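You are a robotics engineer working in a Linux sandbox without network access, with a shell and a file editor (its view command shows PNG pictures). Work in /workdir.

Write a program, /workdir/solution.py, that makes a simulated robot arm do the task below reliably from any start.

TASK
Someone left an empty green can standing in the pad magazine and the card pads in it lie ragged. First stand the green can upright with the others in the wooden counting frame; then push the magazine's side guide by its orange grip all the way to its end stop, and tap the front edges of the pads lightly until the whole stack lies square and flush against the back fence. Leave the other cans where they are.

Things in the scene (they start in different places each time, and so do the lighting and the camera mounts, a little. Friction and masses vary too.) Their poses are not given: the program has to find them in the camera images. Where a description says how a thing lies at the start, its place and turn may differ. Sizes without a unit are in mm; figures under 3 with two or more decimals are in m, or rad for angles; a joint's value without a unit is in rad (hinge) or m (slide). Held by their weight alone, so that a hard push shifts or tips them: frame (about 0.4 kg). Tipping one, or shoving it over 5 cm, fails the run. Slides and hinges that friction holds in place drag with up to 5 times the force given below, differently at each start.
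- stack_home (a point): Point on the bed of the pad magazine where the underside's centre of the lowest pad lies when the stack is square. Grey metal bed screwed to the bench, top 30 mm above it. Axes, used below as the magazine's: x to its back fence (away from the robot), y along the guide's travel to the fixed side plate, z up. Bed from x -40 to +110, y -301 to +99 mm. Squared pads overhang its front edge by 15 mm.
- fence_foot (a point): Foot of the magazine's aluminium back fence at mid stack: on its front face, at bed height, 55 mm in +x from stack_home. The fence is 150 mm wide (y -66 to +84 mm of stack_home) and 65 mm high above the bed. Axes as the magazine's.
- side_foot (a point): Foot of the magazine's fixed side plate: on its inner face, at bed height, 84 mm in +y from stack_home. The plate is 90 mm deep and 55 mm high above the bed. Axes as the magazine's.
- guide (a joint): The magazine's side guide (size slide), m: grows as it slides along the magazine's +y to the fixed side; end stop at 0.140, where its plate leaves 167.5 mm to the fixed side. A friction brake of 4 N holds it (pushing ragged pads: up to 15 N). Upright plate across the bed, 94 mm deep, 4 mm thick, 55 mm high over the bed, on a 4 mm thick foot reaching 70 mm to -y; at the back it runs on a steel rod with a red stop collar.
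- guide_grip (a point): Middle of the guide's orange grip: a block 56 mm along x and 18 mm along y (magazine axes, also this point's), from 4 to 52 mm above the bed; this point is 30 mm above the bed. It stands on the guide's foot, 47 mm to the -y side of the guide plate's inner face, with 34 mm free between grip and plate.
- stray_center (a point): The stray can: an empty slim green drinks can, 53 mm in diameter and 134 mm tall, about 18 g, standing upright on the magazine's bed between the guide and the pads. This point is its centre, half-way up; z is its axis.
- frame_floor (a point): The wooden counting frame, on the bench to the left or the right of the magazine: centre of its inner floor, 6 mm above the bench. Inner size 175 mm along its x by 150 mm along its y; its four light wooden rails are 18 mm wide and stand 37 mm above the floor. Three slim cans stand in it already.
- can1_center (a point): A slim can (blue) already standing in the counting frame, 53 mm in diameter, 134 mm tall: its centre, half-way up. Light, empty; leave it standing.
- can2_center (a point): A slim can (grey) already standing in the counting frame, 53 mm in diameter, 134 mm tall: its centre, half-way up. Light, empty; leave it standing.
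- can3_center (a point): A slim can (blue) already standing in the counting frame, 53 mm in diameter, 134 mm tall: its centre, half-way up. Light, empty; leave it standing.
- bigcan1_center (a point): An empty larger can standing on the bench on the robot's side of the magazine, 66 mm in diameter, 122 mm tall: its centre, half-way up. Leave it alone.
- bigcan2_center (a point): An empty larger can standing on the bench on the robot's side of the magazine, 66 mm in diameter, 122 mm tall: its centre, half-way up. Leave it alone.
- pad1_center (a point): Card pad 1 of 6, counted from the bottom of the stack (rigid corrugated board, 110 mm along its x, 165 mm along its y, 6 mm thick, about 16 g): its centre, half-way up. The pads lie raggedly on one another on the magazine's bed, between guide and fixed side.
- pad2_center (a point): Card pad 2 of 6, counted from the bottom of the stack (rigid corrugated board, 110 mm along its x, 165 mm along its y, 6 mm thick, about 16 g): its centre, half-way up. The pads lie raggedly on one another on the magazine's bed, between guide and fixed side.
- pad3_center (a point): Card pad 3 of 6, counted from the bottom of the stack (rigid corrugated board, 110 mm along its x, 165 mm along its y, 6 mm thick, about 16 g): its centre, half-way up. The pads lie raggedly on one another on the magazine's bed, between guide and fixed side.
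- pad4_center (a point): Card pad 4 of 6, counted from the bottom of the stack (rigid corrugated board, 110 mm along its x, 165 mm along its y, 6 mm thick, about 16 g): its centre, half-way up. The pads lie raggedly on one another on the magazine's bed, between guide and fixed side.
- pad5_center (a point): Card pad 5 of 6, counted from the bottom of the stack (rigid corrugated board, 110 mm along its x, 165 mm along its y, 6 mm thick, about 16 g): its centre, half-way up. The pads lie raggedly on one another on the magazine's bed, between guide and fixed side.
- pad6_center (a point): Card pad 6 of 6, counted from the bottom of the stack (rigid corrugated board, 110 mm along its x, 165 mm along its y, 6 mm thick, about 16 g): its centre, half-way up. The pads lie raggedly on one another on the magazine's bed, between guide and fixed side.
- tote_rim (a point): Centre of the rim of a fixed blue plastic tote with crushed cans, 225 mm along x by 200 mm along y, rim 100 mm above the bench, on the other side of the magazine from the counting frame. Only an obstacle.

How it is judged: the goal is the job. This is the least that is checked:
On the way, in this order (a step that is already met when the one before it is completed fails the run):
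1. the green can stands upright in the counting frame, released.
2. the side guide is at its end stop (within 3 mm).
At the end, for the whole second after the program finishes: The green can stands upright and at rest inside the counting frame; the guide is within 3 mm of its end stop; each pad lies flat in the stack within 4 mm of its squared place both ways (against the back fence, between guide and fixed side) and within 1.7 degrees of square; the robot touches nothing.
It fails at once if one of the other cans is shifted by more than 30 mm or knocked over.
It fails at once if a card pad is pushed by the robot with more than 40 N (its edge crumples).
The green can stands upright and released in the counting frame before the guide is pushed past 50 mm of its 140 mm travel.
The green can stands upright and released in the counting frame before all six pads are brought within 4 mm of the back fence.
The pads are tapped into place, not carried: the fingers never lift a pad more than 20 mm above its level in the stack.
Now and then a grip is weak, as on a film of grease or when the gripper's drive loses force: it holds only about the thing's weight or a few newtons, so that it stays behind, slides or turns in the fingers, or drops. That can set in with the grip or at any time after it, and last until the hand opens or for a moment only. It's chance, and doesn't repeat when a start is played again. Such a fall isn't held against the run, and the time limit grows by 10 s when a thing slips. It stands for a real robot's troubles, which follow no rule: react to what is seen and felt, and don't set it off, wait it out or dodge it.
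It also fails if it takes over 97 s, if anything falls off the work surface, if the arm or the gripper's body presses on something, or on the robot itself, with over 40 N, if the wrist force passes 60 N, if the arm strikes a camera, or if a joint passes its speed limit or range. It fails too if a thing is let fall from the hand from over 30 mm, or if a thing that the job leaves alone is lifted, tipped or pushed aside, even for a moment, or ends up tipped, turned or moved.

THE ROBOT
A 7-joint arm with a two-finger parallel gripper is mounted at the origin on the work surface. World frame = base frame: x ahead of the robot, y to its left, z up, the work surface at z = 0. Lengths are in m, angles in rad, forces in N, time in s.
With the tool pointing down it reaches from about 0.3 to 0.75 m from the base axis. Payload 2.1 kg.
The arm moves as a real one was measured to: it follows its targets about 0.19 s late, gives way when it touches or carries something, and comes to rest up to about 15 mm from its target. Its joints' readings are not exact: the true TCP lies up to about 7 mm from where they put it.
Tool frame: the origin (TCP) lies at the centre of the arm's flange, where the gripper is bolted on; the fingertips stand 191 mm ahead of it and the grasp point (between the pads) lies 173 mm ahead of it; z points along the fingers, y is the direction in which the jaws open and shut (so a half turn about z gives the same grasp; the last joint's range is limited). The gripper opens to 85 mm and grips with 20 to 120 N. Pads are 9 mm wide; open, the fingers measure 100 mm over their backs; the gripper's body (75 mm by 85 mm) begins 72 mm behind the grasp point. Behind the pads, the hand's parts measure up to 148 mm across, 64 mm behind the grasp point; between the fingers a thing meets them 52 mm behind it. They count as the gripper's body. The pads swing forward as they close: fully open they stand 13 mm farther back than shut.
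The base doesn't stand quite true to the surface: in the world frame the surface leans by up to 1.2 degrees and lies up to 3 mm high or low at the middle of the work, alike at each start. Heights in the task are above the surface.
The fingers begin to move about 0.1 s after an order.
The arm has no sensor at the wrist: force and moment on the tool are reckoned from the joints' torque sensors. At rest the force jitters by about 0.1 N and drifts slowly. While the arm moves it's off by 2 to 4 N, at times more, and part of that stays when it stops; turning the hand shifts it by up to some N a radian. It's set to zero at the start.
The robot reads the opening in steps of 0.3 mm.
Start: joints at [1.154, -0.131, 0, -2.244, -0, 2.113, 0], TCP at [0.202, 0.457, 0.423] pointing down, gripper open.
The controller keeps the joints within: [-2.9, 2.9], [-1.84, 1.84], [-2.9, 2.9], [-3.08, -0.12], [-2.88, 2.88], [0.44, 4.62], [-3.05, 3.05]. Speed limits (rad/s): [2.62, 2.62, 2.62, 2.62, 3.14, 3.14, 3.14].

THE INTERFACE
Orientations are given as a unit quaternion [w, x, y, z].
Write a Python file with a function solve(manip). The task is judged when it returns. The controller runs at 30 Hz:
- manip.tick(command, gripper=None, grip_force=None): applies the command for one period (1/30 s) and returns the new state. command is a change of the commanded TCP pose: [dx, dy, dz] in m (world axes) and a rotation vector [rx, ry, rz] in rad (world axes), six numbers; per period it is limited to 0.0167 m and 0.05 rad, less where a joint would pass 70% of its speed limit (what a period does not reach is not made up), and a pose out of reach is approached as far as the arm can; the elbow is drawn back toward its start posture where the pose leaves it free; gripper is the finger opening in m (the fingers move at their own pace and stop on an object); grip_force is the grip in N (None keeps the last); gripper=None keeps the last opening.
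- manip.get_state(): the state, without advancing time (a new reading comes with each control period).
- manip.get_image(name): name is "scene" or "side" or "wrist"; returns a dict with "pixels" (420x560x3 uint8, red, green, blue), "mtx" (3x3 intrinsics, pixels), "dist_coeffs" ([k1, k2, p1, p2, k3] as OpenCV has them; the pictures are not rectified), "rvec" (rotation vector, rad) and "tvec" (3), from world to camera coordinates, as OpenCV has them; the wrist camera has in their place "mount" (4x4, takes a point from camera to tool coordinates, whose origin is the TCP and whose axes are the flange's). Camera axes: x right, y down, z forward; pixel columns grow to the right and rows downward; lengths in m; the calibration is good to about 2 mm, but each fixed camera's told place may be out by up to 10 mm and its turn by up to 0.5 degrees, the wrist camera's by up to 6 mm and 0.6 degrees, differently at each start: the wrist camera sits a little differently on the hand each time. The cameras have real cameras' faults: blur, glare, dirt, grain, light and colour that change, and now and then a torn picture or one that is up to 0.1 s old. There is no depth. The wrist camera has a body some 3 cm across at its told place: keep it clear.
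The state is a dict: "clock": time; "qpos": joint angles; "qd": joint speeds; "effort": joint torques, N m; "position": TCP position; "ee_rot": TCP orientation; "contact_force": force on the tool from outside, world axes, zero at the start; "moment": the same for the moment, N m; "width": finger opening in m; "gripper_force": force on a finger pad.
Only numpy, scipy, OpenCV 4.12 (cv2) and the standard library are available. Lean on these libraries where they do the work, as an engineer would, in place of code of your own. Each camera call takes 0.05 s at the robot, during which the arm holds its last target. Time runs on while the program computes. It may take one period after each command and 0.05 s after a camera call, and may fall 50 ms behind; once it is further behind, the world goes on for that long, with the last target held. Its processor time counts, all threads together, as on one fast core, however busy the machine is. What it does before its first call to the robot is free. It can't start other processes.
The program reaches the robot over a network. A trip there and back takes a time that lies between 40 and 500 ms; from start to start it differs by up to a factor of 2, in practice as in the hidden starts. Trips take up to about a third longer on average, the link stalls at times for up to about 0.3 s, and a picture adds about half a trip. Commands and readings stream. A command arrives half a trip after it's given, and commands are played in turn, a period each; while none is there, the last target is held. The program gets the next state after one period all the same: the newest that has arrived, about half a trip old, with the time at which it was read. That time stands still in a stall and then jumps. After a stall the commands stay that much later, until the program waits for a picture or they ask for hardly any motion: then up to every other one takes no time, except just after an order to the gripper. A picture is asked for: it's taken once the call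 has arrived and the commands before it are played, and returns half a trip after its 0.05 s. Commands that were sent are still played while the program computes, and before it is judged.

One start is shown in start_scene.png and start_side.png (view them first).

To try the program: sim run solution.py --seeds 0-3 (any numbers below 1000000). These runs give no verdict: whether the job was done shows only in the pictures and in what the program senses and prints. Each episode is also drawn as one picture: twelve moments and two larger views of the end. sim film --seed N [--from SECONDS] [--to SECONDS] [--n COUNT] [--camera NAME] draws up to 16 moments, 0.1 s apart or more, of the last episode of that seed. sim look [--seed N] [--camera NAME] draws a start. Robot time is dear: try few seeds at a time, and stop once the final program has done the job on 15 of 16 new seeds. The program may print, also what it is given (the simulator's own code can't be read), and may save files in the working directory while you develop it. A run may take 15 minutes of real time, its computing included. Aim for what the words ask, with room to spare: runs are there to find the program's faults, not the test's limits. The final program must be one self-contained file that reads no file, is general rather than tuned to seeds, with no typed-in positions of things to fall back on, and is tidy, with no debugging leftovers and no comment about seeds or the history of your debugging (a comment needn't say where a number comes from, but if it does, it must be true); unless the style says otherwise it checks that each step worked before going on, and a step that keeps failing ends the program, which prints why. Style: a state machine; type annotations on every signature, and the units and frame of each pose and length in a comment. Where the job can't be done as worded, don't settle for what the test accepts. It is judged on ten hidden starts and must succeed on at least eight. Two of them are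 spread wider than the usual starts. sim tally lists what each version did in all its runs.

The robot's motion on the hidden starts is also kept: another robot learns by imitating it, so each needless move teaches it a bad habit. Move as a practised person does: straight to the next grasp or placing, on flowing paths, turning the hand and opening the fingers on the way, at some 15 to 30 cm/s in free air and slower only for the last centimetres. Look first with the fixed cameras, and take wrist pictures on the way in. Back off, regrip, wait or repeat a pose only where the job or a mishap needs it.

View /workdir/start_scene.png

View /workdir/start_side.png

```bash
cd /workdir; ls -la; sim --help; sim run --help; sim look --help; sim film --help; nproc; python3 -V; python3 -c "import matplotlib, PIL"
```

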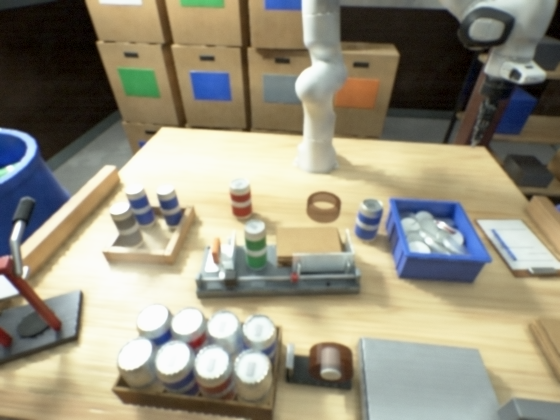

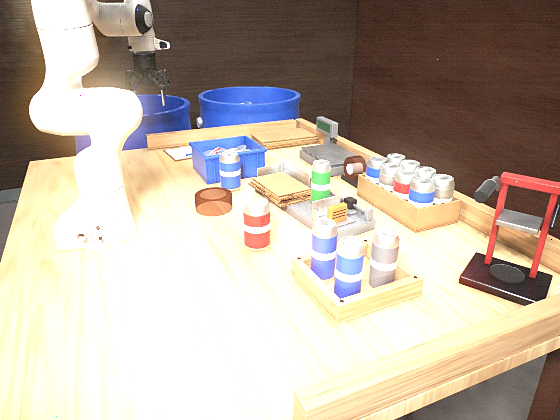

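```text
total 624
drwxr-xr-x  3 agent agent   4096 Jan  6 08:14 .
drwxr-xr-x 23 root  root    4096 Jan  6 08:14 ..
drwxr-xr-x  2 agent agent   4096 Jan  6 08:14 pics
-rw-r--r--  1 agent agent 306716 Jan  1  1970 start_scene.png
-rw-r--r--  1 agent agent 315828 Jan  1  1970 start_side.png
usage: sim [-h] {run,look,film,tally} ...

positional arguments:
  {run,look,film,tally}

options:
  -h, --help            show this help message and exit
usage: sim run [-h] [--seeds SEEDS] [--film] program

positional arguments:
  program

options:
  -h, --help     show this help message and exit
  --seeds SEEDS
  --film
usage: sim look [-h] [--seed SEED] [--camera CAMERA]

options:
  -h, --help       show this help message and exit
  --seed SEED
  --camera CAMERA
usage: sim film [-h] [--seed SEED] [--from START] [--to STOP] [--n N]
                [--camera CAMERA]

options:
  -h, --help       show this help message and exit
  --seed SEED
  --from START
  --to STOP
  --n N
  --camera CAMERA
4
Python 3.13.15
Traceback (most recent call last):
  File "<string>", line 1, in <module>
    import matplotlib, PIL
ModuleNotFoundError: No module named 'matplotlib'
```

```bash
cd /workdir; for s in 0 1 2; do sim look --seed $s; done; sim look --seed 0 --camera wrist; ls -la pics; python3 -c "import cv2,scipy,numpy;print(cv2.__version__,scipy.__version__,numpy.__version__)"; sim tally
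```

```text
picture: /workdir/pics/look_1.png
picture: /workdir/pics/look_2.png
picture: /workdir/pics/look_3.png
picture: /workdir/pics/look_4.png
total 1192
drwxr-xr-x 2 agent agent   4096 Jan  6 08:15 .
drwxr-xr-x 3 agent agent   4096 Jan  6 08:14 ..
-rw-r--r-- 1 agent agent 314790 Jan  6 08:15 look_1.png
-rw-r--r-- 1 agent agent 293927 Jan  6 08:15 look_2.png
-rw-r--r-- 1 agent agent 307961 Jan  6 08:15 look_3.png
-rw-r--r-- 1 agent agent 290285 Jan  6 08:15 look_4.png
4.12.0 1.16.1 2.3.5
no runs yet
```

```bash
cd /workdir; mkdir -p data dev; cat > dev/grab.py <<'E'
import pickle, time, os, numpy as np
def solve(manip):
    d={}
    d['state']=manip.get_state()
    for n in ('scene','side','wrist'):
        d[n]=manip.get_image(n); print(n, manip.get_state()['clock'])
    d['scene2']=manip.get_image('scene'); d['side2']=manip.get_image('side')
    i=len([f for f in os.listdir('/workdir/data') if f.startswith('g')])
    pickle.dump(d,open('/workdir/data/g%d_%d.pkl'%(i,int(d['scene']['pixels'].sum())%10000),'wb'))
    print(d['state'])
    for n in ('scene','side','wrist'):
        print(n,{k:np.round(v,4).tolist() for k,v in d[n].items() if k!='pixels'})
E
time sim run dev/grab.py --seeds 0-7; ls data pics
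```

View /workdir/pics/look_4.png

```text
seed 0: ran (2.14 s)
  peaks (forces smoothed over 0.04 s; joint_speed as a share of its limit): {'wrist_N': 0.05, 'joint_speed': 0.0}
  printed:
    scene 0.1167
    side 0.2667
    wrist 0.4417
    {'clock': 0.0, 'qpos': array([ 1.15399531e+00, -1.31686245e-01, -1.49713488e-04, -2.24293308e+00,
            1.05998096e-07,  2.11284200e+00,  4.53982814e-06]), 'qd': array([-0.00060832, -0.00040206, -0.00054767,  0.00027341,  0.0002601 ,
            0.00094422, -0.00013599]), 'effort': array([ 3.29312334e-01, -2.62821603e+01,  3.43539848e-01,  2.28749600e+01,
            6.79247784e-01,  2.31322966e+00,  2.50265956e-02]), 'position': array([0.20256224, 0.45733079, 0.42337656]), 'ee_rot': array([-4.43316346e-04,  8.38145704e-01,  5.45445821e-01,  6.63100666e-04]), 'contact_force': array([0., 0., 0.]), 'moment': array([-0.00169411, -0.00109581, -0.0025482 ]), 'gripper_force': 0.0, 'width': 0.08534599999999999}
    scene {'mtx': [[304.7567, 0.0, 287.9467], [0.0, 304.7567, 209.08], [0.0, 0.0, 1.0]], 'dist_coeffs': [0.0, 0.0, 0.0, 0.0, 0.0], 'rvec': [1.63, 1.866, -0.8007], 'tvec': [0.1539, -0.2214, 1.2377]}
    side {'mtx': [[428.3912, 0.0, 276.7963], [0.0, 428.3912, 189.9788], [0.0, 0.0, 1.0]], 'dist_coeffs': [0.0, 0.0, 0.0, 0.0, 0.0], 'rvec': [1.9398, -0.4271, 0.2777], 'tvec': [-0.4403, 0.1142, 1.1423]}
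    wrist {'mtx': [[369.3667, 0.0, 276.9333], [0.0, 369.3667, 209.6167], [0.0, 0.0, 1.0]], 'dist_coeffs': [0.043, 0.0, 0.0, 0.0, 0.0], 'mount': [[-0.0003, 0.9719, 0.2355, -0.0669], [-1.0, -0.0002, -0.0005, 0.0055], [-0.0004, -0.2355, 0.9719, 0.0207], [0.0, 0.0, 0.0, 1.0]]}
seed 1: ran (2.17 s)
  peaks (forces smoothed over 0.04 s; joint_speed as a share of its limit): {'wrist_N': 0.05, 'joint_speed': 0.0}
  printed:
    scene 0.125
    side 0.3167
    wrist 0.5
    {'clock': 0.0, 'qpos': array([ 1.15399809e+00, -1.31683697e-01, -1.53590133e-04, -2.24293585e+00,
            8.91250580e-07,  2.11284935e+00, -9.54601614e-07]), 'qd': array([-5.19877255e-04, -1.77437491e-04,  6.06298902e-04,  7.96656920e-04,
            3.36024213e-04,  4.85114428e-04,  3.72962107e-05]), 'effort': array([ 3.36307072e-01, -2.62301129e+01,  3.68560977e-01,  2.29369167e+01,
            7.25611033e-01,  2.33321955e+00,  2.42116718e-02]), 'position': array([0.20256289, 0.45733091, 0.42337466]), 'ee_rot': array([-4.44365202e-04,  8.38144605e-01,  5.45447507e-01,  6.63633961e-04]), 'contact_force': array([0., 0., 0.]), 'moment': array([ 0.00251459, -0.00575327,  0.00170216]), 'gripper_force': 0.0, 'width': 0.08534599999999999}
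    scene {'mtx': [[304.7567, 0.0, 287.9467], [0.0, 304.7567, 209.08], [0.0, 0.0, 1.0]], 'dist_coeffs': [0.0, 0.0, 0.0, 0.0, 0.0], 'rvec': [1.6489, 1.9187, -0.8003], 'tvec': [0.1729, -0.2656, 1.2121]}
    side {'mtx': [[428.3912, 0.0, 276.7963], [0.0, 428.3912, 189.9788], [0.0, 0.0, 1.0]], 'dist_coeffs': [0.0, 0.0, 0.0, 0.0, 0.0], 'rvec': [1.9379, -0.3898, 0.2678], 'tvec': [-0.4307, 0.1139, 1.147]}
    wrist {'mtx': [[369.3667, 0.0, 276.9333], [0.0, 369.3667, 209.6167], [0.0, 0.0, 1.0]], 'dist_coeffs': [0.043, 0.0, 0.0, 0.0, 0.0], 'mount': [[-0.0003, 0.9719, 0.2355, -0.0669], [-1.0, -0.0002, -0.0005, 0.0055], [-0.0004, -0.2355, 0.9719, 0.0207], [0.0, 0.0, 0.0, 1.0]]}
seed 2: ran (2.34 s)
  peaks (forces smoothed over 0.04 s; joint_speed as a share of its limit): {'wrist_N': 0.05, 'joint_speed': 0.0}
  printed:
    scene 0.2333
    side 0.4167
    wrist 0.6167
    {'clock': 0.0, 'qpos': array([ 1.15400183e+00, -1.31683602e-01, -1.51802293e-04, -2.24293334e+00,
           -2.13307872e-06,  2.11285158e+00,  8.97952567e-07]), 'qd': array([ 3.73561314e-04,  6.38877790e-05,  3.15724938e-04, -1.67542846e-04,
            2.61358224e-04,  1.76495302e-04, -1.49670484e-04]), 'effort': array([  0.32837338, -26.27788655,   0.29077188,  22.87439229,
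             0.69350675,   2.31676205,  -0.031271  ]), 'position': array([0.20256081, 0.45733274, 0.42337596]), 'ee_rot': array([-4.44449213e-04,  8.38143180e-01,  5.45449694e-01,  6.66348919e-04]), 'contact_force': array([0., 0., 0.]), 'moment': array([ 0.00063329,  0.00330392, -0.00179944]), 'gripper_force': 0.0, 'width': 0.08534599999999999}
    scene {'mtx': [[304.7567, 0.0, 287.9467], [0.0, 304.7567, 209.08], [0.0, 0.0, 1.0]], 'dist_coeffs': [0.0, 0.0, 0.0, 0.0, 0.0], 'rvec': [1.6073, 1.9009, -0.7967], 'tvec': [0.1456, -0.2211, 1.2086]}
    side {'mtx': [[428.3912, 0.0, 276.7963], [0.0, 428.3912, 189.9788], [0.0, 0.0, 1.0]], 'dist_coeffs': [0.0, 0.0, 0.0, 0.0, 0.0], 'rvec': [1.93, -0.3749, 0.3076], 'tvec': [-0.4397, 0.1279, 1.1336]}
    wrist {'mtx': [[369.3667, 0.0, 276.9333], [0.0, 369.3667, 209.6167], [0.0, 0.0, 1.0]], 'dist_coeffs': [0.043, 0.0, 0.0, 0.0, 0.0], 'mount': [[-0.0003, 0.9719, 0.2355, -0.0669], [-1.0, -0.0002, -0.0005, 0.0055], [-0.0004, -0.2355, 0.9719, 0.0207], [0.0, 0.0, 0.0, 1.0]]}
seed 3: ran (2.19 s)
  peaks (forces smoothed over 0.04 s; joint_speed as a share of its limit): {'wrist_N': 0.05, 'joint_speed': 0.0}
  printed:
    scene 0.1417
    side 0.325
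    wrist 0.5
    {'clock': 0.0, 'qpos': array([ 1.15399914e+00, -1.31684102e-01, -1.54578717e-04, -2.24293366e+00,
            4.63253379e-06,  2.11284789e+00,  1.77449495e-06]), 'qd': array([ 5.78413160e-05,  1.83260855e-04, -1.66108780e-04, -2.67162211e-05,
           -3.16765342e-05, -3.42015530e-04, -2.28546738e-04]), 'effort': array([  0.38121515, -26.25566047,   0.3179453 ,  22.82685977,
             0.69215361,   2.34697173,   0.03507421]), 'position': array([0.20256284, 0.45733128, 0.42337574]), 'ee_rot': array([-4.46073075e-04,  8.38145857e-01,  5.45445583e-01,  6.63197871e-04]), 'contact_force': array([0., 0., 0.]), 'moment': array([-0.00167357, -0.00232657, -0.00355772]), 'gripper_force': 0.0, 'width': 0.08534599999999999}
    scene {'mtx': [[304.7567, 0.0, 287.9467], [0.0, 304.7567, 209.08], [0.0, 0.0, 1.0]], 'dist_coeffs': [0.0, 0.0, 0.0, 0.0, 0.0], 'rvec': [1.5982, 1.9052, -0.8412], 'tvec': [0.1822, -0.2113, 1.2218]}
    side {'mtx': [[428.3912, 0.0, 276.7963], [0.0, 428.3912, 189.9788], [0.0, 0.0, 1.0]], 'dist_coeffs': [0.0, 0.0, 0.0, 0.0, 0.0], 'rvec': [1.9562, -0.3689, 0.2839], 'tvec': [-0.429, 0.0936, 1.1322]}
    wrist {'mtx': [[369.3667, 0.0, 276.9333], [0.0, 369.3667, 209.6167], [0.0, 0.0, 1.0]], 'dist_coeffs': [0.043, 0.0, 0.0, 0.0, 0.0], 'mount': [[-0.0003, 0.9719, 0.2355, -0.0669], [-1.0, -0.0002, -0.0005, 0.0055], [-0.0004, -0.2355, 0.9719, 0.0207], [0.0, 0.0, 0.0, 1.0]]}
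seed 4: ran (2.38 s)
  peaks (forces smoothed over 0.04 s; joint_speed as a share of its limit): {'wrist_N': 0.05, 'joint_speed': 0.0}
  printed:
    scene 0.1667
    side 0.3667
    wrist 0.5667
    {'clock': 0.0, 'qpos': array([ 1.15399875e+00, -1.31683580e-01, -1.52587255e-04, -2.24293143e+00,
            1.47111058e-06,  2.11284770e+00, -4.25777561e-06]), 'qd': array([-1.78358073e-04, -4.20158688e-04, -3.24424651e-04,  4.16055249e-04,
            2.00299411e-04, -9.51563242e-05, -2.30114967e-04]), 'effort': array([  0.34705152, -26.32000883,   0.29892546,  22.88393719,
             0.66847656,   2.38528152,  -0.0438795 ]), 'position': array([0.20256245, 0.45733205, 0.42337649]), 'ee_rot': array([-4.45240331e-04,  8.38143335e-01,  5.45449457e-01,  6.64645071e-04]), 'contact_force': array([0., 0., 0.]), 'moment': array([ 0.00660818, -0.00474627,  0.00709643]), 'gripper_force': 0.0, 'width': 0.08534599999999999}
    scene {'mtx': [[304.7567, 0.0, 287.9467], [0.0, 304.7567, 209.08], [0.0, 0.0, 1.0]], 'dist_coeffs': [0.0, 0.0, 0.0, 0.0, 0.0], 'rvec': [1.5678, 1.8546, -0.8549], 'tvec': [0.1647, -0.1644, 1.2503]}
    side {'mtx': [[428.3912, 0.0, 276.7963], [0.0, 428.3912, 189.9788], [0.0, 0.0, 1.0]], 'dist_coeffs': [0.0, 0.0, 0.0, 0.0, 0.0], 'rvec': [1.9375, -0.4495, 0.2858], 'tvec': [-0.4482, 0.1135, 1.1299]}
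    wrist {'mtx': [[369.3667, 0.0, 276.9333], [0.0, 369.3667, 209.6167], [0.0, 0.0, 1.0]], 'dist_coeffs': [0.043, 0.0, 0.0, 0.0, 0.0], 'mount': [[-0.0003, 0.9719, 0.2355, -0.0669], [-1.0, -0.0002, -0.0005, 0.0055], [-0.0004, -0.2355, 0.9719, 0.0207], [0.0, 0.0, 0.0, 1.0]]}
seed 5: ran (2.36 s)
  peaks (forces smoothed over 0.04 s; joint_speed as a share of its limit): {'wrist_N': 0.05, 'joint_speed': 0.0}
  printed:
    scene 0.1167
    side 0.4917
    wrist 0.6583
    {'clock': 0.0, 'qpos': array([ 1.15399935e+00, -1.31686528e-01, -1.53310056e-04, -2.24293789e+00,
            1.99917322e-06,  2.11284420e+00, -5.09970768e-06]), 'qd': array([-0.00030015, -0.00068772,  0.00013718,  0.00026398,  0.00023493,
           -0.00073684, -0.0005808 ]), 'effort': array([  0.3687604 , -26.33265028,   0.34662781,  22.80290262,
             0.65908447,   2.30383614,   0.04626639]), 'position': array([0.20256162, 0.45733007, 0.42337468]), 'ee_rot': array([-4.43556931e-04,  8.38143214e-01,  5.45449648e-01,  6.61556734e-04]), 'contact_force': array([0., 0., 0.]), 'moment': array([-0.00055847,  0.00149484,  0.00239624]), 'gripper_force': 0.0, 'width': 0.08534599999999999}
    scene {'mtx': [[304.7567, 0.0, 287.9467], [0.0, 304.7567, 209.08], [0.0, 0.0, 1.0]], 'dist_coeffs': [0.0, 0.0, 0.0, 0.0, 0.0], 'rvec': [1.5978, 1.8875, -0.8451], 'tvec': [0.1812, -0.2102, 1.2454]}
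    side {'mtx': [[428.3912, 0.0, 276.7963], [0.0, 428.3912, 189.9788], [0.0, 0.0, 1.0]], 'dist_coeffs': [0.0, 0.0, 0.0, 0.0, 0.0], 'rvec': [1.9367, -0.3932, 0.2612], 'tvec': [-0.4153, 0.1329, 1.1614]}
    wrist {'mtx': [[369.3667, 0.0, 276.9333], [0.0, 369.3667, 209.6167], [0.0, 0.0, 1.0]], 'dist_coeffs': [0.043, 0.0, 0.0, 0.0, 0.0], 'mount': [[-0.0003, 0.9719, 0.2355, -0.0669], [-1.0, -0.0002, -0.0005, 0.0055], [-0.0004, -0.2355, 0.9719, 0.0207], [0.0, 0.0, 0.0, 1.0]]}
seed 6: ran (2.11 s)
  peaks (forces smoothed over 0.04 s; joint_speed as a share of its limit): {'wrist_N': 0.05, 'joint_speed': 0.0}
  printed:
    scene 0.1333
    side 0.2833
    wrist 0.45
    {'clock': 0.0, 'qpos': array([ 1.15399506e+00, -1.31686984e-01, -1.53410460e-04, -2.24293485e+00,
           -3.05688395e-06,  2.11285110e+00, -2.90121763e-07]), 'qd': array([ 3.63925177e-05, -4.67508428e-04, -2.39759914e-04,  4.60794009e-04,
            9.14288125e-05, -1.32109606e-04, -1.72835375e-04]), 'effort': array([ 3.91190327e-01, -2.62328099e+01,  3.45761061e-01,  2.28842968e+01,
            6.36086004e-01,  2.34344091e+00, -1.21268748e-02]), 'position': array([0.20256441, 0.45733037, 0.42337692]), 'ee_rot': array([-4.44583087e-04,  8.38145007e-01,  5.45446885e-01,  6.67093404e-04]), 'contact_force': array([0., 0., 0.]), 'moment': array([0.00290723, 0.00105797, 0.00134839]), 'gripper_force': 0.0, 'width': 0.08534599999999999}
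    scene {'mtx': [[304.7567, 0.0, 287.9467], [0.0, 304.7567, 209.08], [0.0, 0.0, 1.0]], 'dist_coeffs': [0.0, 0.0, 0.0, 0.0, 0.0], 'rvec': [1.5951, 1.9046, -0.8163], 'tvec': [0.1652, -0.218, 1.2417]}
    side {'mtx': [[428.3912, 0.0, 276.7963], [0.0, 428.3912, 189.9788], [0.0, 0.0, 1.0]], 'dist_coeffs': [0.0, 0.0, 0.0, 0.0, 0.0], 'rvec': [1.9364, -0.4043, 0.2943], 'tvec': [-0.4323, 0.1153, 1.1139]}
    wrist {'mtx': [[369.3667, 0.0, 276.9333], [0.0, 369.3667, 209.6167], [0.0, 0.0, 1.0]], 'dist_coeffs': [0.043, 0.0, 0.0, 0.0, 0.0], 'mount': [[-0.0003, 0.9719, 0.2355, -0.0669], [-1.0, -0.0002, -0.0005, 0.0055], [-0.0004, -0.2355, 0.9719, 0.0207], [0.0, 0.0, 0.0, 1.0]]}
seed 7: ran (2.35 s)
  peaks (forces smoothed over 0.04 s; joint_speed as a share of its limit): {'wrist_N': 0.05, 'joint_speed': 0.0}
  printed:
    scene 0.1417
    side 0.3583
    wrist 0.5833
    {'clock': 0.0, 'qpos': array([ 1.15399608e+00, -1.31683485e-01, -1.54002746e-04, -2.24293896e+00,
            1.49351927e-06,  2.11284510e+00, -4.36237546e-07]), 'qd': array([ 2.38990290e-05, -9.84728805e-05,  4.49610088e-04, -7.32328241e-05,
            1.91208285e-04,  2.62631014e-04, -4.56614852e-04]), 'effort': array([  0.43610863, -26.31397659,   0.25919804,  22.93246131,
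             0.66464973,   2.2572733 ,   0.02885198]), 'position': array([0.2025635 , 0.45732937, 0.42337275]), 'ee_rot': array([-4.42538124e-04,  8.38145493e-01,  5.45446148e-01,  6.60305014e-04]), 'contact_force': array([0., 0., 0.]), 'moment': array([-0.00354877,  0.00237656,  0.00643826]), 'gripper_force': 0.0, 'width': 0.08534599999999999}
    scene {'mtx': [[304.7567, 0.0, 287.9467], [0.0, 304.7567, 209.08], [0.0, 0.0, 1.0]], 'dist_coeffs': [0.0, 0.0, 0.0, 0.0, 0.0], 'rvec': [1.6583, 1.8649, -0.8187], 'tvec': [0.1531, -0.2379, 1.1973]}
    side {'mtx': [[428.3912, 0.0, 276.7963], [0.0, 428.3912, 189.9788], [0.0, 0.0, 1.0]], 'dist_coeffs': [0.0, 0.0, 0.0, 0.0, 0.0], 'rvec': [1.9367, -0.4236, 0.2607], 'tvec': [-0.4179, 0.1134, 1.1526]}
    wrist {'mtx': [[369.3667, 0.0, 276.9333], [0.0, 369.3667, 209.6167], [0.0, 0.0, 1.0]], 'dist_coeffs': [0.043, 0.0, 0.0, 0.0, 0.0], 'mount': [[-0.0003, 0.9719, 0.2355, -0.0669], [-1.0, -0.0002, -0.0005, 0.0055], [-0.0004, -0.2355, 0.9719, 0.0207], [0.0, 0.0, 0.0, 1.0]]}
8 run
data:
g0_516.pkl
g1_6456.pkl
g2_7688.pkl
g3_6984.pkl
g4_5302.pkl
g5_1097.pkl
g6_1250.pkl
g7_3754.pkl

pics:
look_1.png
look_2.png
look_3.png
look_4.png

real	0m12.448s
user	0m0.016s
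sys	0m0.017s
```

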